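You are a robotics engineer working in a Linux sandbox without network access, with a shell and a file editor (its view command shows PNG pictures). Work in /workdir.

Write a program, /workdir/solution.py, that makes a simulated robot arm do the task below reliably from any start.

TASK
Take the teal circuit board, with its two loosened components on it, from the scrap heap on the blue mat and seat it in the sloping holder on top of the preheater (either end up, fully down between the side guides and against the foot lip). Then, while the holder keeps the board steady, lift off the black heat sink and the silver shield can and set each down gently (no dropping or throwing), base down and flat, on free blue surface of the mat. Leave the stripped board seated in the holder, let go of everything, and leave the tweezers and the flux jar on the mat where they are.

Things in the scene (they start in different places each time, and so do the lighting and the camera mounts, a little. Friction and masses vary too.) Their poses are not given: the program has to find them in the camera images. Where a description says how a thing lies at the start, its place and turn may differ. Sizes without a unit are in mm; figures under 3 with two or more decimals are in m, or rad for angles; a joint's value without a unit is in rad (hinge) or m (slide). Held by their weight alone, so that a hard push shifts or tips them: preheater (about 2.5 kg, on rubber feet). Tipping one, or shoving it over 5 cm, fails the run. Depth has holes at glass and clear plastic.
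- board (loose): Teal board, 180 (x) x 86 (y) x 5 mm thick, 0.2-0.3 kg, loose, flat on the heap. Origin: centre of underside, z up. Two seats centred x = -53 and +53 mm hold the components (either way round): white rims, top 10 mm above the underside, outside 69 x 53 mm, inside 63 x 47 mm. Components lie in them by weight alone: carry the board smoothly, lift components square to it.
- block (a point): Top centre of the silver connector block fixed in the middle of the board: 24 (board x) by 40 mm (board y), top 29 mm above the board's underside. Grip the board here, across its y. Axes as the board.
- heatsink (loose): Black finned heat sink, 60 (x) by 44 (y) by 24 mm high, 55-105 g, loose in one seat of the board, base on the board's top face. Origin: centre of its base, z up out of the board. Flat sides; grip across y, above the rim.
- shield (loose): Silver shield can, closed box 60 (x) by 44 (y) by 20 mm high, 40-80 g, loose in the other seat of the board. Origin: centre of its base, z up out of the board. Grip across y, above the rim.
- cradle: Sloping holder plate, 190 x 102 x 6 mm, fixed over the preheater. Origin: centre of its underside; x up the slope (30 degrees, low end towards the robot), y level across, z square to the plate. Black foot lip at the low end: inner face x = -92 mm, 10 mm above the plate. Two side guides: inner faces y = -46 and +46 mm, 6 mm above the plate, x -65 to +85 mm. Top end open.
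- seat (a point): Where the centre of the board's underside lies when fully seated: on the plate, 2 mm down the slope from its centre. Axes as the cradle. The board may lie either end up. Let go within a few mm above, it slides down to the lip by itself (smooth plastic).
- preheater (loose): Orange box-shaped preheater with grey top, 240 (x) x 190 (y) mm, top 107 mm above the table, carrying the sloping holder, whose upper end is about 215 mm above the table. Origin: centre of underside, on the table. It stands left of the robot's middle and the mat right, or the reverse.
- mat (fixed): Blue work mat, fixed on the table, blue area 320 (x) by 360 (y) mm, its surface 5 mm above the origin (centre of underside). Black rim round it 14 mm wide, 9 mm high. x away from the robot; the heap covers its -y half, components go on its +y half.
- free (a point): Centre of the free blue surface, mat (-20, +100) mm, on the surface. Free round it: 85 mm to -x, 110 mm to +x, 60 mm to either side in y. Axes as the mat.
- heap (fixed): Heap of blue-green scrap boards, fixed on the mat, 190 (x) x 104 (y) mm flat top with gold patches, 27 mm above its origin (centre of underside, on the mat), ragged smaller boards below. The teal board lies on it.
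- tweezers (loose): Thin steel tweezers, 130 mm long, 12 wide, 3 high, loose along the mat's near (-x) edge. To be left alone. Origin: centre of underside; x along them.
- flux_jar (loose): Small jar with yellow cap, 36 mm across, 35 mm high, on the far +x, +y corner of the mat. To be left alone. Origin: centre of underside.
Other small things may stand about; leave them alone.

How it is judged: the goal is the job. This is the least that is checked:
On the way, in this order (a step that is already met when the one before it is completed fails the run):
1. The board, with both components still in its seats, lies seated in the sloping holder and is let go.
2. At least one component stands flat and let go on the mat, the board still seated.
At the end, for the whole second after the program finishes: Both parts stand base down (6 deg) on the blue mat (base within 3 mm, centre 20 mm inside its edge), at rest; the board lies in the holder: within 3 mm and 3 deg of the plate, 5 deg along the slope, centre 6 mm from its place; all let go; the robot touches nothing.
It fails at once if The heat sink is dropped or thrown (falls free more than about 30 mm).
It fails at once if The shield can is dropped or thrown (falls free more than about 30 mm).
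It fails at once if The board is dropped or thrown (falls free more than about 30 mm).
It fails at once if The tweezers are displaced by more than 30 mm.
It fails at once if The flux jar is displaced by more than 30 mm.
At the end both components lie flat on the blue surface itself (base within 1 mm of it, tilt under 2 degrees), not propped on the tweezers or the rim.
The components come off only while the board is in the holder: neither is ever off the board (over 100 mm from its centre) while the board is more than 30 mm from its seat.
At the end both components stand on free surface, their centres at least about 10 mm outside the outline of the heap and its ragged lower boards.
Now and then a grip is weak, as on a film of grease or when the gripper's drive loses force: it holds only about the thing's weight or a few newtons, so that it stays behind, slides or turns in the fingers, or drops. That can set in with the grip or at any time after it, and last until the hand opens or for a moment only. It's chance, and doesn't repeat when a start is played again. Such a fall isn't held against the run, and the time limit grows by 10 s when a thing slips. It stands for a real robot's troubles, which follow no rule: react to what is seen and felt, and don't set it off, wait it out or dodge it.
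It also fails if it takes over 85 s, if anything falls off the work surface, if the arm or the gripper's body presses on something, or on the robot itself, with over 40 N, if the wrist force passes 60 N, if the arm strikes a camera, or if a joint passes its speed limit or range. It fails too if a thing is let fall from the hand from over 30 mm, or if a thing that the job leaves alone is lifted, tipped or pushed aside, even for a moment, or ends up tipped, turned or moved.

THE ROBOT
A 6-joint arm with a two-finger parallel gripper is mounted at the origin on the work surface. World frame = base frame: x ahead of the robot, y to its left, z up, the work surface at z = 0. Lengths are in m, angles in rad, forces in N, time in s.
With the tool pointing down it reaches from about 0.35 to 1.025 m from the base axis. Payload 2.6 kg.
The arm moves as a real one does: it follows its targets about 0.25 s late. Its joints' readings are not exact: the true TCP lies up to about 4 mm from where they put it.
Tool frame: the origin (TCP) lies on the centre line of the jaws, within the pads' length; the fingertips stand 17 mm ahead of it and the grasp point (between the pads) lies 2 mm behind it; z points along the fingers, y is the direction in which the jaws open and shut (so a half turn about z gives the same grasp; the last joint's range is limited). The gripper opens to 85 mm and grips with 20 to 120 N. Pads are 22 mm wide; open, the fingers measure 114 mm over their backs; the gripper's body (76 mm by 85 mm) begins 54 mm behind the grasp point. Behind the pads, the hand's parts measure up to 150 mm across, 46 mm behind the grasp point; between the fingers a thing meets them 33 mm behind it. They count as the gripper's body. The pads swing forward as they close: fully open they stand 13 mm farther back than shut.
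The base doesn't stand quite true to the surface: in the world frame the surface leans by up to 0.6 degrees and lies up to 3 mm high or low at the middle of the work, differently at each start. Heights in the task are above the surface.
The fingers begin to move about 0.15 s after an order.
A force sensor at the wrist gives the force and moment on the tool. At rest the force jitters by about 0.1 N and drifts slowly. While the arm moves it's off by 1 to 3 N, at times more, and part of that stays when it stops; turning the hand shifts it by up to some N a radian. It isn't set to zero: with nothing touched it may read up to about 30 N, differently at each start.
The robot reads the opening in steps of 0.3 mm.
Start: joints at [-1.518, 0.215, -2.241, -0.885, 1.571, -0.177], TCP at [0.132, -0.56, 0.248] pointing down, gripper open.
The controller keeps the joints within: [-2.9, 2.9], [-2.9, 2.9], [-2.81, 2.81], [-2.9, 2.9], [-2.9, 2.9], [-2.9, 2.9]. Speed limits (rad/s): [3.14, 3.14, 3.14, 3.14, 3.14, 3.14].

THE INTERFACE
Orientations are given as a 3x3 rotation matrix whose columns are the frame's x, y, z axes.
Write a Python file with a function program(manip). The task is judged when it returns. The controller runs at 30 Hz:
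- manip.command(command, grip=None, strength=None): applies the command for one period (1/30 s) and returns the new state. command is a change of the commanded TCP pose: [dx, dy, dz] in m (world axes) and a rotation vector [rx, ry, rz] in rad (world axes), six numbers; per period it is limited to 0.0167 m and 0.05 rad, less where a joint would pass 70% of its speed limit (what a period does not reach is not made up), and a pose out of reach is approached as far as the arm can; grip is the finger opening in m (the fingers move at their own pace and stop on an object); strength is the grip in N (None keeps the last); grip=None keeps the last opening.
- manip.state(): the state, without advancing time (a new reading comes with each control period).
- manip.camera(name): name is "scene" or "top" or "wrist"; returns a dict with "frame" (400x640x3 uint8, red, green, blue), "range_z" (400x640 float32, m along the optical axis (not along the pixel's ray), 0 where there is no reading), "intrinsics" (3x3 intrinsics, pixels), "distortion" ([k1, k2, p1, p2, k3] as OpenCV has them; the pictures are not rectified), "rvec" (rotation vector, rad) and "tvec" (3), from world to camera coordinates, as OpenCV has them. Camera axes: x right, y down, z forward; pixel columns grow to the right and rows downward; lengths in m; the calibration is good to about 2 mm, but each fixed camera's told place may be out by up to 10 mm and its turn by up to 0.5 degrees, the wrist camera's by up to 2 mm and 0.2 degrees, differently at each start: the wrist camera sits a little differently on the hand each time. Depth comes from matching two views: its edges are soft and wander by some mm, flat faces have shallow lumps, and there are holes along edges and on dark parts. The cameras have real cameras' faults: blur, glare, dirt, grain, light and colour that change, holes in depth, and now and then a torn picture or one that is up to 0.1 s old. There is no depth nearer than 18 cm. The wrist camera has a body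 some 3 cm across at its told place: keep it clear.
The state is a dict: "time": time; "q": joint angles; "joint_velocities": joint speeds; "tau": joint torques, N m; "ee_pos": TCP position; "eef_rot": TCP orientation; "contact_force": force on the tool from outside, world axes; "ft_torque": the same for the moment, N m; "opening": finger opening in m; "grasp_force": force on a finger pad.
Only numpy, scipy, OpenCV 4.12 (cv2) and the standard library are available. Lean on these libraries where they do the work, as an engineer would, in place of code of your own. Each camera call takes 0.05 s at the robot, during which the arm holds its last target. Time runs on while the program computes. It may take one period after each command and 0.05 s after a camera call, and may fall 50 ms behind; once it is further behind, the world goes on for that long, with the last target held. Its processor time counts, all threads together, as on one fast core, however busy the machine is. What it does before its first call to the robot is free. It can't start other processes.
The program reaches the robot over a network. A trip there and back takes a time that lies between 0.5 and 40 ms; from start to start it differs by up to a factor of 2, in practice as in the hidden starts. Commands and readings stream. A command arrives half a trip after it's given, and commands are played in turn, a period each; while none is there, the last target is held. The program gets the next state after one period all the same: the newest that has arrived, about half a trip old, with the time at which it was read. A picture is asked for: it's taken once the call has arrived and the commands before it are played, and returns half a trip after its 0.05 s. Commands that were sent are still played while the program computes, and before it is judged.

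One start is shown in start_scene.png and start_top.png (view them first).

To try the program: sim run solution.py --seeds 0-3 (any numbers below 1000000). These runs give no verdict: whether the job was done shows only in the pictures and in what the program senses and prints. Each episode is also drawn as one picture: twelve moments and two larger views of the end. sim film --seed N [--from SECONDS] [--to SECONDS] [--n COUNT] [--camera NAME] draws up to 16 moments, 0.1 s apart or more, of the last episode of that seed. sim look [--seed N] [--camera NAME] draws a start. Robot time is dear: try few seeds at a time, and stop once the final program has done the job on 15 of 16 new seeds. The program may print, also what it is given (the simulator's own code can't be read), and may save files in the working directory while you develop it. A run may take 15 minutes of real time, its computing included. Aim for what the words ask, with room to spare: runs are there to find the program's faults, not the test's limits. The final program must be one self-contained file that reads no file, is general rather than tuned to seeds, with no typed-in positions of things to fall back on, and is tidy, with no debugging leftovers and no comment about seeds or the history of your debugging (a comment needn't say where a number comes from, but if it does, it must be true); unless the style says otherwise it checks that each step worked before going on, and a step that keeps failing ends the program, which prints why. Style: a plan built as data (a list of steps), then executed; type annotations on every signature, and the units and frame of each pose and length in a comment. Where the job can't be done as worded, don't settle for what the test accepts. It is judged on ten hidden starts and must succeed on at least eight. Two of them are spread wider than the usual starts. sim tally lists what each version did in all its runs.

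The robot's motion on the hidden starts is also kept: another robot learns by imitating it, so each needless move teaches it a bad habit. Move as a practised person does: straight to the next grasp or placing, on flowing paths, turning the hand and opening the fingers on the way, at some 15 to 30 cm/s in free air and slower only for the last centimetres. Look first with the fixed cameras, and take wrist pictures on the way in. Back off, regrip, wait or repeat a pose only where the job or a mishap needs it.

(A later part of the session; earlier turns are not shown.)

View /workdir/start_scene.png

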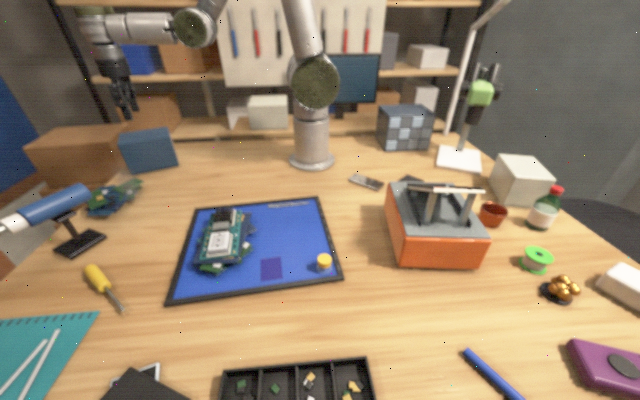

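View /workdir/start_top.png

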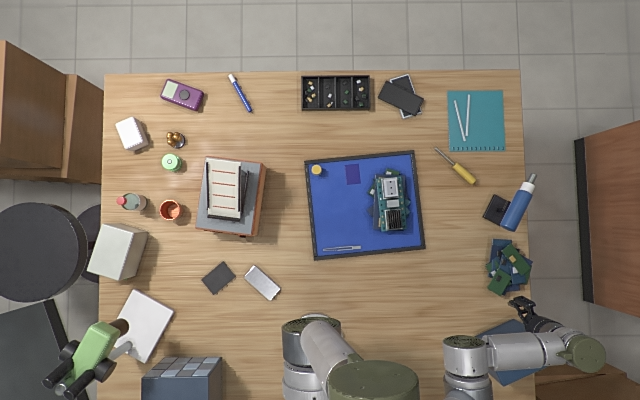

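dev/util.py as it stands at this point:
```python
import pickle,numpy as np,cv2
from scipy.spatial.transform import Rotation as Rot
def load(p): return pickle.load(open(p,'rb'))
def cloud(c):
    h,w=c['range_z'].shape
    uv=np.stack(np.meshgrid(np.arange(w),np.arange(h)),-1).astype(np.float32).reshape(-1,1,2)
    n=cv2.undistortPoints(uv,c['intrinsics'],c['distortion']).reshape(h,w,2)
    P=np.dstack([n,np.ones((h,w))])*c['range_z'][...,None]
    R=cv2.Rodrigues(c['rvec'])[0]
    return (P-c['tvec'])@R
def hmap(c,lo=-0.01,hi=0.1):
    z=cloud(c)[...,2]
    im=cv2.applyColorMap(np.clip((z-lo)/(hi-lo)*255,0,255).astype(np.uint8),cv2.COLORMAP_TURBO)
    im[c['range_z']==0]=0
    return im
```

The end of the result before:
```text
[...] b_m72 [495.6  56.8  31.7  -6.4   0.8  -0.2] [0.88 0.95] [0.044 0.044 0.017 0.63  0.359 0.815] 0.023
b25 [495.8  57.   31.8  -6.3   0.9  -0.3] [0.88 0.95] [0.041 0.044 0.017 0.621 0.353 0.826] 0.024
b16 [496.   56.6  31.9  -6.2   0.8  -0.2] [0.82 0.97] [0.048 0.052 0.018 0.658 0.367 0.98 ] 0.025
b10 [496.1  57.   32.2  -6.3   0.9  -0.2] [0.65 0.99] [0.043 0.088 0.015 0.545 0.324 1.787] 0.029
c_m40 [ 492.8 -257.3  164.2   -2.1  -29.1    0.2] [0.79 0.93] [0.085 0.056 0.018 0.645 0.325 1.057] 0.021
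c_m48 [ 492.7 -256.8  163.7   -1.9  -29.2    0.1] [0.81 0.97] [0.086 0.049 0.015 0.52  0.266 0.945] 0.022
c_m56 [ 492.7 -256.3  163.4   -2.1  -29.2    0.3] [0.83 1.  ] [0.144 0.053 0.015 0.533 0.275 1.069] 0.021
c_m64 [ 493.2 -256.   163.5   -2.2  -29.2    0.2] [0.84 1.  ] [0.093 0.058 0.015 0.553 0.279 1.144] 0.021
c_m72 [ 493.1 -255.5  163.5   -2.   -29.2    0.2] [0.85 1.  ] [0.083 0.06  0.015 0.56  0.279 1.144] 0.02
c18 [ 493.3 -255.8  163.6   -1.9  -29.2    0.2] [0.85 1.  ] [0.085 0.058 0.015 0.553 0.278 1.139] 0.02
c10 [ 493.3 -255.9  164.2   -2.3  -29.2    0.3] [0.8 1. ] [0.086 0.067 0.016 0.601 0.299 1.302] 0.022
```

```bash
cd /workdir/dev; cat > wrap.py <<'E'

_inner = program
def program(manip):
    import pickle
    class M:
        log=[];pics=[]
        def state(s): return manip.state()
        def command(s,c,grip=None,strength=None):
            st=manip.command(c,grip,strength);s.log.append(dict(st,cmd=np.array(c),grip=grip,strength=strength));return st
        def camera(s,n):
            c=manip.camera(n);s.pics.append(dict(c,name=n,n=len(s.log),st=manip.state()));return c
    m=M()
    try: _inner(m)
    finally:
        k=int(abs(m.pics[0]['tvec'][0])*1e7)%100000;print('KEY',k)
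        pickle.dump((m.log,m.pics),open(f'data/run_{k}.pkl','wb'))
E
cat > run.sh <<'E'
#!/bin/bash
# usage: dev/run.sh program seeds
cd /workdir; cat $1 ${3:-} dev/wrap.py > dev/_logged.py
sim run dev/_logged.py --seeds $2 > /tmp/run.txt 2>&1
awk '/^seed [0-9]+:/{s=$2+0} /KEY/{print "mv data/run_"$2".pkl data/r"s".pkl"}' /tmp/run.txt | sh
grep -v KEY /tmp/run.txt
E
chmod +x run.sh; cp per.py v0.py; cat >> v0.py <<'E'
from scipy.ndimage import gaussian_filter1d
DT=1/30
FLIP=pose(roll=np.pi)
def cyl(T):
    c=coords(T@FLIP);return np.r_[np.hypot(c[0],c[1]),np.arctan2(c[1],c[0]),c[2:]]
def uncyl(c): return pose(c[0]*np.cos(c[1]),c[0]*np.sin(c[1]),*c[2:])@FLIP
def plan_path(poses,speeds):
    c=np.array([cyl(T) for T in poses]);w=np.array([1,c[:,0].mean(),1,.22,.22,.22])
    L=np.linalg.norm(np.diff(c,axis=0)*w,axis=1)+1e-9
    pts=[c[:1]];u=np.linspace(0,1,30)[:,None]
    for i in range(1,len(c)-1):
        a=c[i]+(c[i-1]-c[i])*.5;b=c[i]+(c[i+1]-c[i])*min(.5,1.5*L[i-1]/L[i]);a=c[i]+(c[i-1]-c[i])*min(.5,1.5*L[i]/L[i-1])
        pts.append((1-u)**2*a+2*u*(1-u)*c[i]+u*u*b)
    pts=np.vstack(pts+[c[-1:]]);s=np.r_[0,np.cumsum(np.linalg.norm(np.diff(pts,axis=0)*w,axis=1))]
    g=np.linspace(0,s[-1],max(3,int(s[-1]/.001)));ds=g[1]+1e-9
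    v=speeds(g,s[-1]);v[[0,-1]]=.01
    for i in range(1,len(g)): v[i]=min(v[i],np.sqrt(v[i-1]**2+2*.7*ds))
    for i in range(len(g)-2,-1,-1): v[i]=min(v[i],np.sqrt(v[i+1]**2+2*.6*ds))
    t=np.r_[0,np.cumsum(2*ds/(v[1:]+v[:-1]))];at=np.interp(np.arange(1,int(t[-1]/DT)+2)*DT,t,g)
    return np.column_stack([np.interp(at,s,k) for k in pts.T])
f=lambda T:(coords(T)*[1e3,1e3,1e3,57.3,57.3,57.3]).round(1)
class Arm:
    def __init__(s,m):
        s.m=m;s.st=m.state();s.target=pose(.132,-.56,.248,coords(s.tcp)[3])@FLIP;s.grip=None;s.strength=None;s.F=[]
    @property
    def tcp(s):
        T=np.eye(4);T[:3,:3]=s.st['eef_rot'];T[:3,3]=s.st['ee_pos'];return T
    def send(s,T):
        d=T[:3,3]-s.target[:3,3];r=Rot.from_matrix(T[:3,:3]@s.target[:3,:3].T).as_rotvec()
        k=min(1,.016/max(np.linalg.norm(d),1e-9),.048/max(np.linalg.norm(r),1e-9))
        s.target=s.target.copy();s.target[:3,3]+=k*d;s.target[:3,:3]=Rot.from_rotvec(k*r).as_matrix()@s.target[:3,:3]
        s.st=s.m.command(np.r_[d,r]*k,s.grip,s.strength);s.F.append(s.st['contact_force'])
    def wait(s,t):
        for _ in range(int(t/DT)): s.send(s.target)
    def move(s,vias,goal,looks=(),slow0=0,slow1=.02,v=.28):
        g0=cyl(goal());path=plan_path([s.target]+vias+[goal()],lambda g,L:np.minimum(v,np.minimum(np.where(g<slow0,.06,1),np.where(L-g<slow1,.06,1))))
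        looks=list(looks);off=np.zeros(6);i=0
        while i<len(path) or abs(cyl(goal())-g0-off).max()>3e-4:
            off+=.25*(cyl(goal())-g0-off);s.send(uncyl(path[min(i,len(path)-1)]+off));i+=1
            if looks and np.linalg.norm(s.tcp[:3,3]-goal()[:3,3])<looks[0][0]: looks.pop(0)[1]()
        s.send(goal())
    def settle(s,tol=.001):
        for _ in range(40):
            if np.linalg.norm(s.tcp[:3,3]-s.target[:3,3])<tol:break
            s.send(s.target)
    def touch(s,d,dist,v):
        T=s.target.copy();n=0
        while n*v*DT<dist:
            n+=1;T[:3,3]+=d*v*DT;s.send(T)
            if n>8 and -(s.F[-1]-np.median(s.F[-12:-4],0))@d>3:
                print('touch',s.st['time'],f(s.tcp@FLIP),f(s.target@FLIP));T=s.target.copy();T[:3,3]+=d*((s.tcp[:3,3]-T[:3,3])@d);s.send(T);return True
        print('no touch')
def program(m):
    np.set_printoptions(suppress=True,linewidth=200)
    M,B,P,C,*_=survey(View(m.camera('top')));a=Arm(m);W=dict(B=B,C=C);print(f(M),f(B),f(C))
    rel=board((27,27))
    def look(k,r,reach):
        def go():
            try:
                T,sc,fr,sd=refine(View(m.camera('wrist')),W[k],r,reach,6,.012 if k=='B' else .008);print(k,round(a.st['time'],2),f(T),round(sc,2),round(fr,2),sd.round(2))
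                if fr>.8 and sc>.15:W[k]=T
            except Exception as e: print(e)
        return go
    def opening(w):
        def go():a.grip=w
        return go
    G=pose(z=.0245)@FLIP
    vias=[pose(*C[:2,3],.29,-.4)@FLIP] if C[1,3]<B[1,3] else []
    a.move(vias+[B@pose(z=.15)@G],lambda:W['B']@G,[(.2,look('B',rel,.025)),(.11,look('B',rel,.01)),(.1,opening(.06))]);a.settle(.0015)
    sh=W['B'][:3,3]-B[:3,3];M[:3,3]+=sh;C=P@pose(z=.165,pitch=-np.pi/6);C[:3,3]+=sh;W['C']=C
    a.grip=0;a.strength=80;a.wait(.7);m.camera('wrist')
    side=np.sign((inv(C)@B)[1,3])
    a.move([W['B']@pose(z=.05)@G,C@pose(y=side*.17,z=.085)@G,C@pose(z=.07)@G],lambda:W['C']@pose(.001,0,.014)@G,[(.21,look('C',CRADLE,.02)),(.17,look('C',CRADLE,.02)),(.13,look('C',CRADLE,.01)),(.09,look('C',CRADLE,.01)),(.03,lambda:m.camera('wrist'))],slow0=.01,slow1=.015)
    C=W['C'];a.touch(-C[:3,2],.016,.012);a.wait(.4);m.camera('wrist');a.grip=.066;a.wait(.5)
    W['B']=C@pose(-.002,0,.006);print('seat',f(W['B']))
    for x,px in((.053,.02),(-.053,-.06)):
        g=pose(x,0,.0275)@FLIP
        if x>0: a.move([W['B']@pose(z=.09)@G],lambda:W['B']@pose(z=.07)@g,slow1=0);look('B',rel,.01)();a.move([],lambda:W['B']@g)
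        else: a.move([a.target@pose(z=-.08),C@pose(y=side*.13,z=.085)@g,W['B']@pose(z=.09)@g],lambda:W['B']@g,[(.2,lambda:m.camera('wrist')),(.09,look('B',board((27,0)),.01))])
        a.settle(.0015);a.grip=0;a.strength=40;a.wait(.6);m.camera('wrist')
        S=pose(*(M@pose(px,.095))[:2,3],M[2,3]+.005,coords(M)[3]);h=pose(z=.0225)@FLIP
        a.move([W['B']@pose(z=.05)@g,C@pose(y=side*.12,z=.06)@g,S@pose(z=.1)@h],lambda:S@pose(z=.01)@h,[(d,lambda:m.camera('wrist')) for d in(.25,.12,.07)],slow0=.008)
        a.touch(-S[:3,2],.02,.015);a.wait(.3);m.camera('wrist');a.grip=.066;a.wait(.5)
    a.move([],lambda T=a.target@pose(z=-.1):T,slow1=0);a.wait(.4);m.camera('wrist');m.camera('top')
E
./run.sh dev/v0.py 0-1
```

```text
seed 0: ran (28.22 s, 0.3 s of it while the program computed)
  peaks (forces smoothed over 0.04 s; joint_speed as a share of its limit): {'wrist_N': 16.33, 'joint_speed': 0.34}
  printed:
    [ 518.  -184.     5.    -6.     0.2    0.2] [ 529.1 -270.8   36.6    6.     0.1    0.3] [603.3 177.  173.3   6.  -28.8   0.7]
    B 2.47 [ 515.1 -267.4   33.5   11.     0.7    0.7] 0.82 0.95 [0.05 0.04 0.02 0.86 0.44 0.84]
    B 3.04 [ 515.2 -268.4   33.5   11.1    0.9    0.6] 0.84 0.94 [0.05 0.05 0.02 0.68 0.38 0.94]
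    C 6.67 [587.  169.6 169.2   4.9 -29.7   0.6] 0.66 0.93 [0.12 0.06 0.02 0.65 0.34 1.18]
    C 6.78 [586.8 169.6 168.9   5.  -29.7   0.5] 0.73 0.95 [0.15 0.05 0.02 0.54 0.33 1.  ]
    C 7.1 [586.7 169.6 168.6   5.  -29.6   0.7] 0.53 1.0 [0.19 0.06 0.02 0.67 0.34 1.33]
    C 7.38 [587.8 169.5 168.4   5.3 -29.6   1.5] 0.2 1.0 [0.21 0.05 0.09 2.37 0.41 0.96]
    touch 9.4 [575.5 167.9 192.1   5.3 -29.7   1.5] [577.5 167.9 188.8   5.3 -29.6   1.5]
    seat [583.2 168.9 172.6   5.3 -29.6   1.5]
    B 11.35 [584.5 168.4 166.9   4.9 -28.8   0.2] 0.48 0.94 [0.05 0.07 0.03 0.85 0.57 1.35]
    touch 16.8833 [533.8 -89.1  31.1  -6.   -0.1  -0. ] [534.  -89.2  26.5  -6.    0.   -0. ]
    B 19.68 [584.7 168.6 167.5   5.2 -29.6   0.5] 0.85 0.97 [0.06 0.05 0.02 0.65 0.37 0.99]
    touch 24.6417 [454.2 -80.7  32.6  -6.   -0.1  -0. ] [454.4 -80.9  28.   -6.    0.   -0. ]
seed 1: stopped at 24.12 s: the force at the wrist passed 60 N (24.12 s, 0.17 s of it while the program computed)
  peaks (forces smoothed over 0.04 s; joint_speed as a share of its limit): {'wrist_N': 60.17, 'joint_speed': 0.34}
  printed:
    [510.  160.   -1.5   6.    0.5   0.5] [489.4  72.1  30.   -3.    0.6   0.4] [ 494.1 -251.8  161.5   -5.9  -28.4    3. ]
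    B 3.38 [495.6  57.9  31.4  -5.7   0.3  -0.3] 0.78 0.9 [0.04 0.04 0.02 0.67 0.37 0.79]
    B 3.85 [496.   57.   31.7  -6.2   0.3  -0.2] 0.86 0.93 [0.05 0.05 0.02 0.67 0.38 0.95]
    C 7.21 [ 495.3 -256.9  166.    -0.6  -29.2   -0.5] 0.2 0.79 [0.12 0.09 0.03 0.83 0.61 2.49]
    C 7.46 [ 496.8 -257.   166.6   -1.9  -29.2    0. ] 0.27 0.94 [0.21 0.05 0.02 0.57 0.32 1.13]
    C 7.67 [ 492.6 -256.9  164.1   -1.8  -29.2   -0.1] 0.73 1.0 [0.15 0.07 0.02 0.56 0.34 1.41]
    C 7.98 [ 492.8 -256.5  164.    -2.4  -29.2    0.1] 0.33 1.0 [0.14 0.05 0.04 1.24 0.32 0.96]
    no touch
    seat [ 488.1 -256.3  168.3   -2.4  -29.2    0.1]
    B 11.95 [ 491.1 -255.4  162.9   -2.7  -29.7    0.7] 0.44 0.91 [0.05 0.06 0.03 0.78 0.54 1.27]
    touch 18.25 [526.5 241.7  28.3   6.   -0.1  -0. ] [526.6 241.5  23.7   6.    0.   -0. ]
    B 21.8 [ 491.4 -255.3  163.3   -2.5  -29.5    0.2] 0.75 0.98 [0.05 0.05 0.02 0.7  0.43 1.  ]
seed 0 drawn, picture: /workdir/pics/film_32_0.png
seed 1 drawn, picture: /workdir/pics/film_32_1.png
2 run
```

```bash
cd /workdir/dev; cat > tr.py <<'E'
from util import *
import sys
np.set_printoptions(suppress=True,linewidth=220)
log,p=load(f'../data/r{sys.argv[1]}.pkl');c=np.array([.132,-.56,.248])+np.cumsum([l['cmd'][:3] for l in log],0)
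k=int(sys.argv[4]) if len(sys.argv)>4 else 1
for i,l in enumerate(log):
    if float(sys.argv[2])<=l['time']<=float(sys.argv[3]) and i%k==0: print(f"{l['time']:.2f}",(l['ee_pos']*1e3).round(1),((c[i]-l['ee_pos'])*1e3).round(1),l['contact_force'].round(1),l['ft_torque'].round(2),round(l['opening']*1e3,1),round(l['grasp_force'],1),l['grip'])
E
cat > sheet.py <<'E'
from util import *
import sys
log,p=load(f'../data/r{sys.argv[1]}.pkl');a,b=(float(x) for x in sys.argv[2:4]) if len(sys.argv)>3 else (0,1e9)
ims=[]
for i,c in enumerate(p):
    if a<=c['st']['time']<=b:
        im=c['frame'][...,::-1].copy();cv2.putText(im,f"{i} t={c['st']['time']:.2f}",(5,20),0,.7,(0,0,255),2);ims.append(im)
        if len(sys.argv)>4: ims.append(hmap(c,0,float(sys.argv[4])))
n=4 if len(ims)>9 or len(sys.argv)>4 else 3
ims+=[ims[0]*0]*(-len(ims)%n);im=np.vstack([np.hstack(ims[i:i+n]) for i in range(0,len(ims),n)])
cv2.imwrite('/tmp/a.png',cv2.resize(im,None,fx=3/n,fy=3/n,interpolation=cv2.INTER_AREA))
E
python3 tr.py 0 3.3 5.6 2; echo; python3 tr.py 0 7.8 10.5 2;echo; python3 tr.py 0 15.6 17.8 2; echo; python3 tr.py 1 8.6 11 3; echo;  python3 tr.py 1 22.2 25 2; python3 sheet.py 1
```

View /tmp/a.png

View /workdir/pics/film_32_1.png

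```text
3.35 [ 519.5 -271.   106.9] [ -3.7   2.5 -31.9] [  5.9  13.8 -26.3] [ 0.26 -0.19 -0.05] 83.0 0.0 0.06
3.42 [ 519.4 -270.4   98.2] [ -3.7   1.8 -27.1] [  5.4  14.5 -26.7] [ 0.26 -0.18 -0.05] 74.5 0.0 0.06
3.48 [ 519.4 -269.9   90.8] [ -3.7   1.4 -23.8] [  5.9  15.  -27. ] [ 0.26 -0.19 -0.04] 64.9 0.0 0.06
3.55 [ 519.1 -269.8   84.6] [ -3.5   1.2 -21.6] [  6.4  14.1 -27. ] [ 0.25 -0.19 -0.06] 60.2 0.0 0.06
3.62 [ 518.2 -269.5   78.9] [ -2.6   1.  -19.5] [  5.6  14.3 -27.1] [ 0.25 -0.19 -0.05] 59.8 0.0 0.06
3.68 [ 517.4 -269.1   73.5] [ -1.8   0.5 -15.5] [  5.9  14.6 -26.6] [ 0.26 -0.19 -0.06] 59.8 0.0 0.06
3.75 [ 516.8 -268.8   68.8] [ -1.2   0.2 -10.8] [  6.   14.6 -27.1] [ 0.26 -0.18 -0.05] 59.8 0.0 0.06
3.82 [ 516.2 -268.5   64.9] [-0.6 -0.1 -6.8] [  6.4  14.6 -26.9] [ 0.26 -0.2  -0.05] 59.8 0.0 0.06
3.88 [ 515.9 -268.3   62.3] [-0.3 -0.3 -4.3] [  6.1  14.4 -26.9] [ 0.25 -0.2  -0.06] 59.8 0.0 0.06
3.95 [ 515.8 -268.3   60.9] [-0.1 -0.3 -2.8] [  5.9  14.6 -26.8] [ 0.26 -0.19 -0.06] 59.8 0.0 0.06
4.02 [ 515.8 -268.2   60. ] [-0.1 -0.3 -2. ] [  5.6  14.8 -26.6] [ 0.26 -0.19 -0.05] 59.8 0.0 0.06
4.08 [ 515.7 -268.3   59.6] [-0.1 -0.3 -1.6] [  5.8  14.5 -26.6] [ 0.27 -0.2  -0.05] 59.8 0.0 0.06
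4.15 [ 515.7 -268.3   59.3] [-0.1 -0.3 -1.3] [  5.7  14.8 -26.5] [ 0.26 -0.19 -0.06] 59.8 0.0 0
4.22 [ 515.7 -268.3   59.1] [-0.  -0.3 -1. ] [  6.2  14.7 -26.3] [ 0.26 -0.19 -0.06] 59.8 0.0 0
4.28 [ 515.7 -268.2   58.9] [ 0.  -0.3 -0.9] [  6.   14.6 -26.8] [ 0.27 -0.2  -0.05] 59.8 0.0 0
4.35 [ 515.6 -268.2   58.8] [ 0.  -0.3 -0.8] [  6.   14.4 -26.5] [ 0.26 -0.2  -0.05] 53.0 0.0 0
4.42 [ 515.6 -268.2   58.7] [ 0.1 -0.4 -0.7] [  6.   14.8 -26.6] [ 0.26 -0.2  -0.05] 43.2 0.0 0
4.48 [ 516.  -268.5   59.2] [-0.3 -0.1 -1.2] [  6.5  14.2 -27.9] [ 0.26 -0.22 -0.04] 38.1 83.5 0
4.55 [ 515.9 -268.4   59.1] [-0.3 -0.1 -1.1] [  6.3  14.6 -24.8] [ 0.45 -0.16 -0.07] 38.1 83.9 0
4.62 [ 515.9 -268.4   59.1] [-0.3 -0.1 -1.1] [  5.9  14.2 -24.2] [ 0.45 -0.14 -0.05] 38.1 84.0 0
4.68 [ 515.9 -268.4   59.1] [-0.3 -0.1 -1.1] [  5.7  14.1 -23.3] [ 0.44 -0.11 -0.07] 38.1 84.3 0
4.75 [ 515.9 -268.4   59.1] [-0.3 -0.2 -1.1] [  7.   13.5 -23.4] [ 0.33 -0.33 -0.07] 38.1 84.2 0
4.82 [ 515.9 -268.4   59.1] [-0.2 -0.2 -1.1] [  6.   14.2 -20.7] [ 0.46 -0.12 -0.07] 38.1 84.5 0
4.97 [ 515.9 -268.4   59.1] [-0.2 -0.2  1.1] [  5.5  14.6 -18.8] [ 0.56  0.02 -0.06] 38.1 84.7 0
5.03 [ 515.9 -268.4   59.1] [-0.1 -0.2  5.1] [  5.5  14.5 -19.1] [ 0.55 -0.01 -0.06] 38.1 84.7 0
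5.10 [ 515.9 -268.4   59.1] [-0.1 -0.2  9.2] [  6.3  13.9 -19.7] [ 0.44 -0.16 -0.06] 38.1 84.7 0
5.17 [ 515.7 -268.3   59.1] [ 0.2 -0.4 15.7] [  7.5  12.8 -22.5] [ 0.19 -0.47 -0.06] 38.1 84.3 0
5.23 [ 514.1 -267.3   59.3] [ 2.1 -1.4 25.1] [  6.3  13.9 -29.4] [ 0.18 -0.39 -0.07] 38.1 83.5 0
5.30 [ 512.7 -266.2   61.7] [ 4.9  1.1 34.5] [  5.8  15.1 -32.3] [ 0.32 -0.2  -0.06] 38.1 83.3 0
5.37 [ 513.3 -266.7   68.5] [ 7.7 10.5 39.6] [  5.9  14.6 -31.1] [ 0.26 -0.23 -0.06] 38.1 83.4 0
5.43 [ 514.5 -267.5   78.1] [10.8 23.9 41.4] [  6.   14.  -30.7] [ 0.18 -0.23 -0.06] 38.1 83.4 0
5.50 [ 515.6 -266.3   88.4] [13.9 36.6 41.1] [  4.8  12.2 -30.5] [ 0.04 -0.13 -0.04] 38.1 83.4 0
5.57 [ 518.3 -260.2   99. ] [15.3 44.9 39.5] [  5.5  13.1 -29.8] [ 0.18 -0.16 -0.04] 38.1 83.4 0

7.83 [553.9 160.6 227.1] [ 12.1   6.1 -18.6] [  6.3  15.5 -31.3] [0.07 1.1  0.23] 38.1 83.4 0
7.97 [560.1 163.8 216.4] [  8.    3.  -11.2] [  6.2  14.9 -30.9] [0.04 1.08 0.2 ] 38.1 83.4 0
8.03 [562.5 164.4 212.6] [ 7.1  2.5 -9.9] [  6.2  14.4 -31.5] [0.01 1.1  0.19] 38.1 83.4 0
8.10 [564.4 164.9 210.2] [ 5.4  1.9 -7.9] [  6.5  15.2 -30.4] [0.03 1.08 0.2 ] 38.1 83.4 0
8.17 [566.1 165.3 207.8] [ 4.2  1.6 -6.2] [  5.9  14.7 -30.8] [0.02 1.09 0.19] 38.1 83.4 0
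8.23 [567.3 165.8 205.7] [ 3.3  1.1 -4.8] [  6.3  14.8 -30.7] [0.01 1.11 0.19] 38.1 83.4 0
8.30 [568.2 166.2 204.4] [ 2.8  0.8 -4.2] [  6.5  14.6 -30.9] [0.02 1.1  0.2 ] 38.1 83.4 0
8.37 [568.9 166.5 203.3] [ 2.5  0.6 -3.8] [  6.1  14.3 -30.9] [0.   1.1  0.18] 38.1 83.4 0
8.43 [569.5 166.7 202.4] [ 2.3  0.4 -3.6] [  5.9  14.4 -30.7] [0.   1.09 0.19] 38.1 83.4 0
8.50 [570.  166.9 201.6] [ 2.2  0.3 -3.4] [  6.4  14.8 -30.8] [0.   1.09 0.19] 38.1 83.4 0
8.57 [570.5 167.1 200.8] [ 2.1  0.2 -3.3] [  6.3  14.8 -30.8] [0.01 1.1  0.19] 38.1 83.4 0
8.63 [570.9 167.2 200. ] [ 2.   0.1 -3.3] [  6.3  14.4 -31.2] [0.   1.09 0.19] 38.1 83.4 0
8.70 [571.4 167.3 199.2] [ 2.   0.1 -3.2] [  6.2  14.6 -30.7] [0.   1.1  0.19] 38.1 83.4 0
8.77 [571.8 167.3 198.5] [ 2.   0.1 -3.1] [  6.4  14.7 -30.9] [-0.    1.09  0.19] 38.1 83.4 0
8.83 [572.2 167.4 197.8] [ 2.   0.  -3.1] [  6.1  14.7 -30.9] [0.   1.09 0.2 ] 38.1 83.4 0
8.90 [572.6 167.5 197. ] [ 2.   0.  -3.1] [  6.   14.6 -30.9] [0.01 1.1  0.19] 38.1 83.4 0
8.97 [573.  167.6 196.3] [ 2.   0.  -3.1] [  5.9  14.4 -30.5] [0.   1.1  0.19] 38.1 83.4 0
9.03 [573.4 167.6 195.6] [ 2.  0. -3.] [  6.2  14.5 -30.4] [-0.    1.1   0.19] 38.1 83.4 0
9.10 [573.8 167.7 194.9] [ 2.  0. -3.] [  5.9  14.8 -30.8] [-0.    1.1   0.19] 38.1 83.4 0
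9.17 [574.2 167.7 194.2] [ 2.  0. -3.] [  6.2  14.6 -30.7] [0.   1.1  0.19] 38.1 83.4 0
9.23 [574.5 167.8 193.5] [ 2.  0. -3.] [  6.   14.7 -30.8] [0.   1.1  0.19] 38.1 83.4 0
9.30 [574.9 167.9 192.8] [ 2.  0. -3.] [  6.2  14.5 -30.7] [-0.   1.1  0.2] 38.1 83.4 0
9.37 [575.3 167.9 192.3] [ 2.   0.  -3.2] [  5.3  14.6 -29. ] [-0.06  1.29  0.16] 38.1 83.7 0
9.43 [575.7 167.9 192. ] [-0.1 -0.3  0.2] [  1.2  14.4 -24.9] [-0.24  1.75  0.05] 38.1 84.4 0
9.50 [576. 168. 192.] [-0.4 -0.3  0.1] [ -3.   13.8 -20.7] [-0.48  2.04 -0.11] 38.1 85.0 0
9.57 [576.1 168.  192. ] [-0.5 -0.3  0.1] [ -1.6  13.8 -22. ] [-0.44  2.01 -0.09] 38.1 84.8 0
9.63 [576.1 168.  192. ] [-0.5 -0.3  0.1] [ -1.7  14.  -21.5] [-0.44  1.96 -0.09] 38.1 84.8 0
9.70 [576.1 168.  192. ] [-0.5 -0.3  0.1] [ -1.9  13.7 -21.2] [-0.46  1.95 -0.11] 38.1 84.8 0
9.77 [576.1 168.  192. ] [-0.5 -0.3  0.1] [ -2.1  13.9 -21.4] [-0.44  1.95 -0.09] 38.1 84.8 0
9.83 [576.1 168.  192. ] [-0.5 -0.3  0.1] [ -1.9  13.6 -21.5] [-0.45  1.96 -0.1 ] 38.1 84.8 0
9.98 [576.1 168.  192. ] [-0.5 -0.3  0.1] [ -1.7  13.9 -21.6] [-0.45  1.96 -0.09] 38.1 84.8 0.066
10.05 [576.1 168.  192. ] [-0.5 -0.3  0.1] [ -1.9  13.6 -21.7] [-0.44  1.96 -0.09] 38.1 84.8 0.066
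10.12 [576.1 168.2 191.7] [-0.5 -0.5  0.4] [  6.3  14.4 -28.8] [0.03 0.82 0.19] 40.5 0.0 0.066
10.18 [576.2 168.  191.8] [-0.6 -0.3  0.4] [  5.9  14.3 -27.8] [0.01 0.78 0.17] 50.0 0.0 0.066
10.25 [576.3 168.3 192. ] [-0.7 -0.6  0.2] [  6.   14.9 -26.6] [0.07 0.71 0.2 ] 59.8 0.0 0.066
10.32 [576.3 168.1 191.8] [-0.7 -0.4  0.3] [  6.4  14.2 -27.4] [0.04 0.72 0.18] 66.0 0.0 0.066
10.38 [576.4 168.2 192.5] [-0.8 -0.6 -0.3] [  5.9  14.6 -27.4] [0.06 0.76 0.19] 66.0 0.0 0.066
10.45 [576.6 168.2 193.1] [-1.4 -0.5 -0.3] [  6.2  14.8 -27.1] [0.05 0.72 0.19] 66.0 0.0 0.066

15.65 [533.2 -84.7  80.1] [  0.8  -4.5 -22.8] [  6.5  14.1 -28.4] [ 0.29 -0.07  0.  ] 42.8 43.4 0
15.72 [533.  -85.3  74.1] [  0.9  -4.  -20.8] [  6.3  15.2 -26.8] [ 0.31 -0.09 -0.  ] 42.8 43.4 0
15.78 [533.5 -86.1  68.9] [  0.5  -3.1 -19.6] [  6.6  15.3 -27.2] [ 0.3  -0.09 -0.  ] 42.8 43.4 0
15.85 [533.6 -87.   63.8] [  0.3  -2.3 -18.4] [  6.2  15.  -27.1] [ 0.3 -0.1  0. ] 42.8 43.4 0
15.92 [533.7 -87.5  58.9] [  0.3  -1.7 -17.5] [  6.4  15.1 -27.5] [ 0.3  -0.11 -0.  ] 42.8 43.4 0
15.98 [533.7 -88.1  54.3] [  0.3  -1.2 -14.8] [  6.2  15.1 -27.1] [ 0.3 -0.1  0. ] 42.8 43.4 0
16.05 [533.6 -88.4  49.9] [  0.4  -0.8 -11. ] [  6.1  14.6 -27.2] [ 0.3 -0.1 -0. ] 42.8 43.4 0
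16.12 [533.4 -88.6  46.1] [ 0.6 -0.6 -8.1] [  6.3  14.9 -27.4] [ 0.3  -0.09  0.  ] 42.8 43.4 0
16.18 [533.3 -88.8  43.4] [ 0.6 -0.5 -6.4] [  6.   14.7 -27.2] [ 0.3  -0.09  0.  ] 42.8 43.4 0
16.25 [533.4 -88.9  41.6] [ 0.5 -0.3 -5.6] [  6.2  14.7 -27.2] [ 0.3  -0.11  0.  ] 42.8 43.4 0
16.32 [533.5 -89.   40.1] [ 0.4 -0.2 -5.1] [  5.9  15.  -27.1] [ 0.3  -0.09  0.  ] 42.8 43.4 0
16.38 [533.6 -89.1  38.9] [ 0.3 -0.2 -4.9] [  5.8  14.8 -26.9] [ 0.31 -0.1  -0.01] 42.8 43.4 0
16.45 [533.6 -89.1  37.7] [ 0.3 -0.2 -4.7] [  5.9  14.9 -27.2] [ 0.3  -0.09  0.  ] 42.8 43.4 0
16.52 [533.6 -89.1  36.6] [ 0.3 -0.2 -4.6] [  6.   15.2 -26.8] [ 0.29 -0.11  0.  ] 42.8 43.4 0
16.58 [533.6 -89.1  35.5] [ 0.3 -0.2 -4.5] [  6.1  15.  -27.1] [ 0.3 -0.1 -0. ] 42.8 43.4 0
16.65 [533.6 -89.1  34.4] [ 0.4 -0.2 -4.4] [  6.  15. -27.] [ 0.3 -0.1 -0. ] 42.8 43.4 0
16.72 [533.6 -89.1  33.3] [ 0.4 -0.2 -4.4] [  6.   15.4 -27. ] [ 0.31 -0.1   0.01] 42.8 43.4 0
16.78 [533.6 -89.   32.3] [ 0.4 -0.2 -4.3] [  6.   14.9 -27.1] [ 0.3 -0.1  0. ] 42.8 43.4 0
16.85 [533.6 -89.   31.3] [ 0.4 -0.2 -4.3] [  6.1  15.  -25.6] [ 0.32 -0.1  -0.01] 42.8 43.6 0
16.92 [534.1 -89.2  31. ] [-0.2 -0.   0.1] [  4.8  15.3 -20.1] [0.51 0.36 0.  ] 42.8 44.1 0
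16.98 [534.7 -89.4  30.7] [-0.7  0.1  0.3] [  3.5  16.1 -12.3] [0.79 0.82 0.02] 42.8 45.0 0
17.05 [534.8 -89.4  30.8] [-0.8  0.2  0.3] [  3.8  15.6 -15. ] [0.7  0.66 0.01] 42.8 44.7 0
17.12 [534.8 -89.4  30.8] [-0.9  0.2  0.3] [  3.8  16.  -13.8] [0.76 0.7  0.01] 42.8 44.8 0
17.18 [534.8 -89.4  30.8] [-0.8  0.2  0.3] [  3.6  15.6 -14. ] [0.67 0.71 0.02] 42.8 44.8 0
17.32 [534.8 -89.4  30.8] [-0.8  0.2  0.3] [  3.6  15.8 -14.6] [0.71 0.71 0.01] 42.8 44.8 0.066
17.39 [534.8 -89.4  30.8] [-0.9  0.2  0.3] [  3.9  15.6 -14.1] [0.73 0.71 0.01] 42.8 44.8 0.066
17.46 [534.8 -89.4  30.8] [-0.9  0.2  0.3] [  3.6  16.  -14.2] [0.73 0.71 0.01] 42.8 44.8 0.066
17.52 [534.  -89.2  29.7] [-0.1 -0.   1.4] [  6.   15.3 -26.6] [ 0.28 -0.1   0.  ] 50.0 0.0 0.066
17.59 [533.9 -89.2  29.7] [ 0.  -0.   1.4] [  6.2  15.2 -26.7] [ 0.29 -0.1   0.  ] 59.5 0.0 0.066
17.66 [533.8 -89.1  29.7] [ 0.2 -0.1  1.3] [  5.5  15.3 -26.7] [ 0.3  -0.08  0.01] 66.0 0.0 0.066
17.73 [533.9 -89.2  30. ] [ 0.1 -0.1  1.1] [  5.7  15.1 -27. ] [ 0.3 -0.1  0. ] 66.0 0.0 0.066
17.79 [534.1 -89.2  30.7] [-0.2 -0.   0.4] [  5.9  15.  -26.6] [ 0.3  -0.09  0.  ] 66.0 0.0 0.066

8.61 [ 464.7 -255.1  209.1] [ 9.3 -0.7 -9.5] [  2.  -13.1 -11.3] [ 0.09  1.01 -0.22] 38.1 83.6 0
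8.71 [ 467.7 -256.3  205.6] [ 7.2  0.5 -7.5] [  2.2 -13.5 -10.2] [ 0.11  0.94 -0.21] 38.1 83.6 0
8.81 [ 470.5 -256.4  202.3] [ 5.   0.6 -5.2] [  2.5 -13.2 -10.5] [ 0.11  0.97 -0.21] 38.1 83.6 0
8.91 [ 472.5 -256.1  200. ] [ 3.6  0.2 -4. ] [  1.9 -13.4 -10.7] [ 0.12  0.96 -0.21] 38.1 83.6 0
9.01 [ 473.9 -255.8  198.5] [ 2.7 -0.1 -3.6] [  1.9 -13.3 -10.5] [ 0.12  0.96 -0.2 ] 38.1 83.7 0
9.11 [ 474.9 -255.6  197.3] [ 2.3 -0.3 -3.4] [  2.2 -13.6 -10.3] [ 0.12  0.97 -0.21] 38.1 83.7 0
9.21 [ 475.8 -255.5  196.1] [ 2.  -0.4 -3.3] [  2.  -13.3 -10. ] [ 0.12  0.97 -0.21] 38.1 83.7 0
9.31 [ 476.5 -255.4  195.1] [ 1.9 -0.5 -3.3] [  2.2 -13.  -10.3] [ 0.12  0.97 -0.2 ] 38.1 83.7 0
9.41 [ 477.2 -255.4  194. ] [ 1.8 -0.5 -3.2] [  2.1 -13.  -10.1] [ 0.12  0.97 -0.2 ] 38.1 83.7 0
9.51 [ 477.8 -255.4  192.9] [ 1.7 -0.6 -3.2] [  2.  -13.3 -10.3] [ 0.12  0.97 -0.2 ] 38.1 83.7 0
9.61 [ 478.5 -255.4  191.9] [ 1.7 -0.6 -3.2] [  2.  -13.1 -10.1] [ 0.11  0.96 -0.21] 38.1 83.7 0
9.71 [ 478.9 -255.5  190.8] [ 1.8 -0.5 -3.2] [  2.2 -13.1 -10.1] [ 0.12  0.98 -0.2 ] 38.1 83.7 0
9.81 [ 479.5 -255.6  189.7] [ 1.8 -0.4 -3.1] [  2.2 -13.4 -10. ] [ 0.12  0.96 -0.2 ] 38.1 83.7 0
9.91 [ 480.  -255.7  188.6] [ 1.9 -0.4 -3.1] [  2.  -13.3 -10.3] [ 0.12  0.97 -0.2 ] 38.1 83.7 0
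10.01 [ 480.6 -255.8  187.6] [ 1.9 -0.3 -3.1] [  2.1 -13.2 -10.3] [ 0.12  0.97 -0.2 ] 38.1 83.7 0
10.11 [ 481.2 -255.9  186.8] [ 1.5 -0.2 -2.6] [  0.3 -13.1  -8.1] [ 0.18  0.88 -0.15] 38.1 83.9 0
10.21 [ 481.8 -256.   186.5] [ 0.9 -0.1 -2.4] [ -4.7 -11.9  -2.3] [0.55 1.09 0.09] 38.1 84.9 0
10.31 [ 482.  -256.1  186.6] [ 0.6  0.  -2.5] [ -9.  -11.1   2.2] [0.85 1.39 0.25] 38.1 85.6 0
10.41 [ 482.2 -256.2  186.7] [ 0.5  0.1 -2.5] [-10.5 -10.6   4.2] [0.97 1.52 0.32] 38.1 85.9 0
10.58 [ 482.3 -256.3  186.7] [ 0.4  0.2 -2.6] [-11.4 -10.6   5.3] [1.06 1.58 0.37] 38.1 86.1 0.066
10.68 [ 482.3 -256.3  186.7] [ 0.4  0.2 -2.6] [-11.8 -10.5   5.4] [1.08 1.6  0.37] 38.1 86.1 0.066
10.78 [ 482.7 -256.2  185.9] [-0.1  0.1 -1.8] [  1.9 -12.7  -7.1] [ 0.12  0.59 -0.2 ] 50.3 0.0 0.066
10.88 [ 482.8 -256.2  185.7] [-0.1  0.1 -1.6] [  2.3 -13.2  -6.5] [ 0.11  0.56 -0.2 ] 64.6 0.0 0.066
10.98 [ 482.8 -256.2  185.7] [-0.1  0.1 -1.6] [  2.3 -13.2  -6.3] [ 0.11  0.54 -0.2 ] 66.0 0.0 0.066

22.21 [ 457.6 -258.8  197.5] [-31.7   5.8 -26.1] [  2.6 -13.5  -6.6] [ 0.07  0.53 -0.22] 66.0 0.0 0.066
22.27 [ 460.8 -259.7  191.9] [-32.9   6.7 -23.9] [  3.  -13.6  -6. ] [ 0.08  0.52 -0.2 ] 66.0 0.0 0.066
22.34 [ 463.5 -260.3  186.9] [-33.6   7.4 -22.4] [  2.1 -13.4  -6. ] [ 0.08  0.52 -0.21] 66.0 0.0 0.066
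22.41 [ 465.9 -260.8  182.7] [-34.5   7.9 -20.9] [  2.1 -13.2  -6.3] [ 0.1   0.52 -0.2 ] 66.0 0.0 0.066
22.48 [ 468.3 -261.4  178.4] [-36.5   8.6 -17.3] [  2.7 -13.1  -5.9] [ 0.09  0.51 -0.2 ] 66.0 0.0 0.066
22.54 [ 470.2 -261.7  173.8] [-38.4   8.9 -12.7] [  2.5 -13.1  -6.2] [ 0.09  0.52 -0.21] 66.0 0.0 0.066
22.61 [ 471.6 -261.8  170.1] [-39.8   8.9  -9. ] [  2.6 -13.2  -6.2] [ 0.09  0.52 -0.2 ] 66.0 0.0 0.066
22.68 [ 472.6 -262.   168.3] [-40.7   9.1  -7.2] [ -7.3 -10.4   4.6] [0.7  1.25 0.15] 66.0 6.6 0.066
22.74 [ 472.9 -262.1  168.4] [-41.1   9.3  -7.2] [-18.6  -8.3  14.6] [1.54 2.13 0.63] 66.0 14.3 0.066
22.81 [ 473.  -262.2  168.4] [-41.2   9.3  -7.2] [-22.7  -7.   19. ] [1.88 2.44 0.85] 66.0 17.2 0.066
22.88 [ 473.2 -262.3  168.4] [-41.4   9.4  -7.2] [-25.8  -6.   21.9] [2.13 2.7  1.06] 66.0 19.1 0.066
22.94 [ 473.2 -262.3  168.4] [-41.4   9.4  -7.2] [-28.1  -5.3  23.4] [2.32 2.93 1.19] 66.0 20.5 0.066
23.01 [ 473.2 -262.3  168.4] [-41.4   9.4  -7.2] [-29.3  -5.1  24.6] [2.42 3.04 1.27] 66.0 21.2 0.066
23.07 [ 473.3 -262.3  168.4] [-41.5   9.4  -7.2] [-30.1  -4.5  25.4] [2.47 3.11 1.33] 66.0 21.7 0.066
23.14 [ 473.3 -262.3  168.4] [-41.5   9.4  -7.2] [-30.6  -4.6  25.7] [2.51 3.15 1.34] 66.0 21.9 0.066
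23.21 [ 473.3 -262.3  168.4] [-41.5   9.4  -7.2] [-30.8  -4.5  25.7] [2.54 3.16 1.35] 66.0 22.1 0.066
23.27 [ 473.3 -262.3  168.4] [-41.5   9.4  -7.2] [-31.1  -4.7  25.9] [2.54 3.18 1.39] 66.0 22.2 0.066
23.34 [ 473.3 -262.3  168.4] [-41.5   9.4  -7.2] [-31.3  -4.6  25.9] [2.54 3.18 1.38] 66.0 22.2 0.066
23.41 [ 473.3 -262.3  168.4] [-41.5   9.4  -7.2] [-31.1  -4.7  26. ] [2.55 3.19 1.38] 66.0 22.2 0.066
23.48 [ 473.3 -262.3  168.4] [-41.5   9.4  -7.2] [-31.2  -4.6  25.8] [2.56 3.19 1.39] 66.0 22.2 0.066
23.54 [ 473.3 -262.3  168.4] [-41.5   9.4  -7.2] [-31.2  -4.5  26.2] [2.56 3.19 1.38] 66.0 22.2 0.066
23.61 [ 473.3 -262.3  168.4] [-41.5   9.4  -7.2] [-31.1  -4.5  25.9] [2.56 3.19 1.39] 66.0 22.3 0.066
23.68 [ 473.3 -262.3  168.4] [-41.5   9.4  -7.2] [-31.4  -4.6  26.1] [2.56 3.19 1.39] 66.0 22.3 0.066
23.74 [ 473.3 -262.3  168.4] [-41.5   9.5  -7.2] [-31.2  -4.6  25.9] [2.55 3.19 1.38] 66.0 22.3 0.066
23.81 [ 473.3 -262.3  168.4] [-41.5   9.4  -7.2] [-31.1  -4.5  26.2] [2.55 3.19 1.39] 66.0 22.3 0.066
23.88 [ 473.3 -262.3  168.4] [-41.5   9.4  -7.2] [-31.1  -4.4  26.2] [2.56 3.2  1.38] 66.0 22.3 0
23.94 [ 473.3 -262.3  168.4] [-41.5   9.4  -7.2] [-30.8  -4.5  25.9] [2.56 3.2  1.39] 66.0 22.3 0
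24.01 [ 473.3 -262.3  168.4] [-41.5   9.4  -7.2] [-31.2  -4.6  26.2] [2.56 3.2  1.38] 66.0 22.3 0
24.07 [ 474.5 -261.7  170.3] [-42.7   8.8  -9.1] [-31.2   2.   37. ] [3.47 2.12 1.92] 59.5 26.9 0
```

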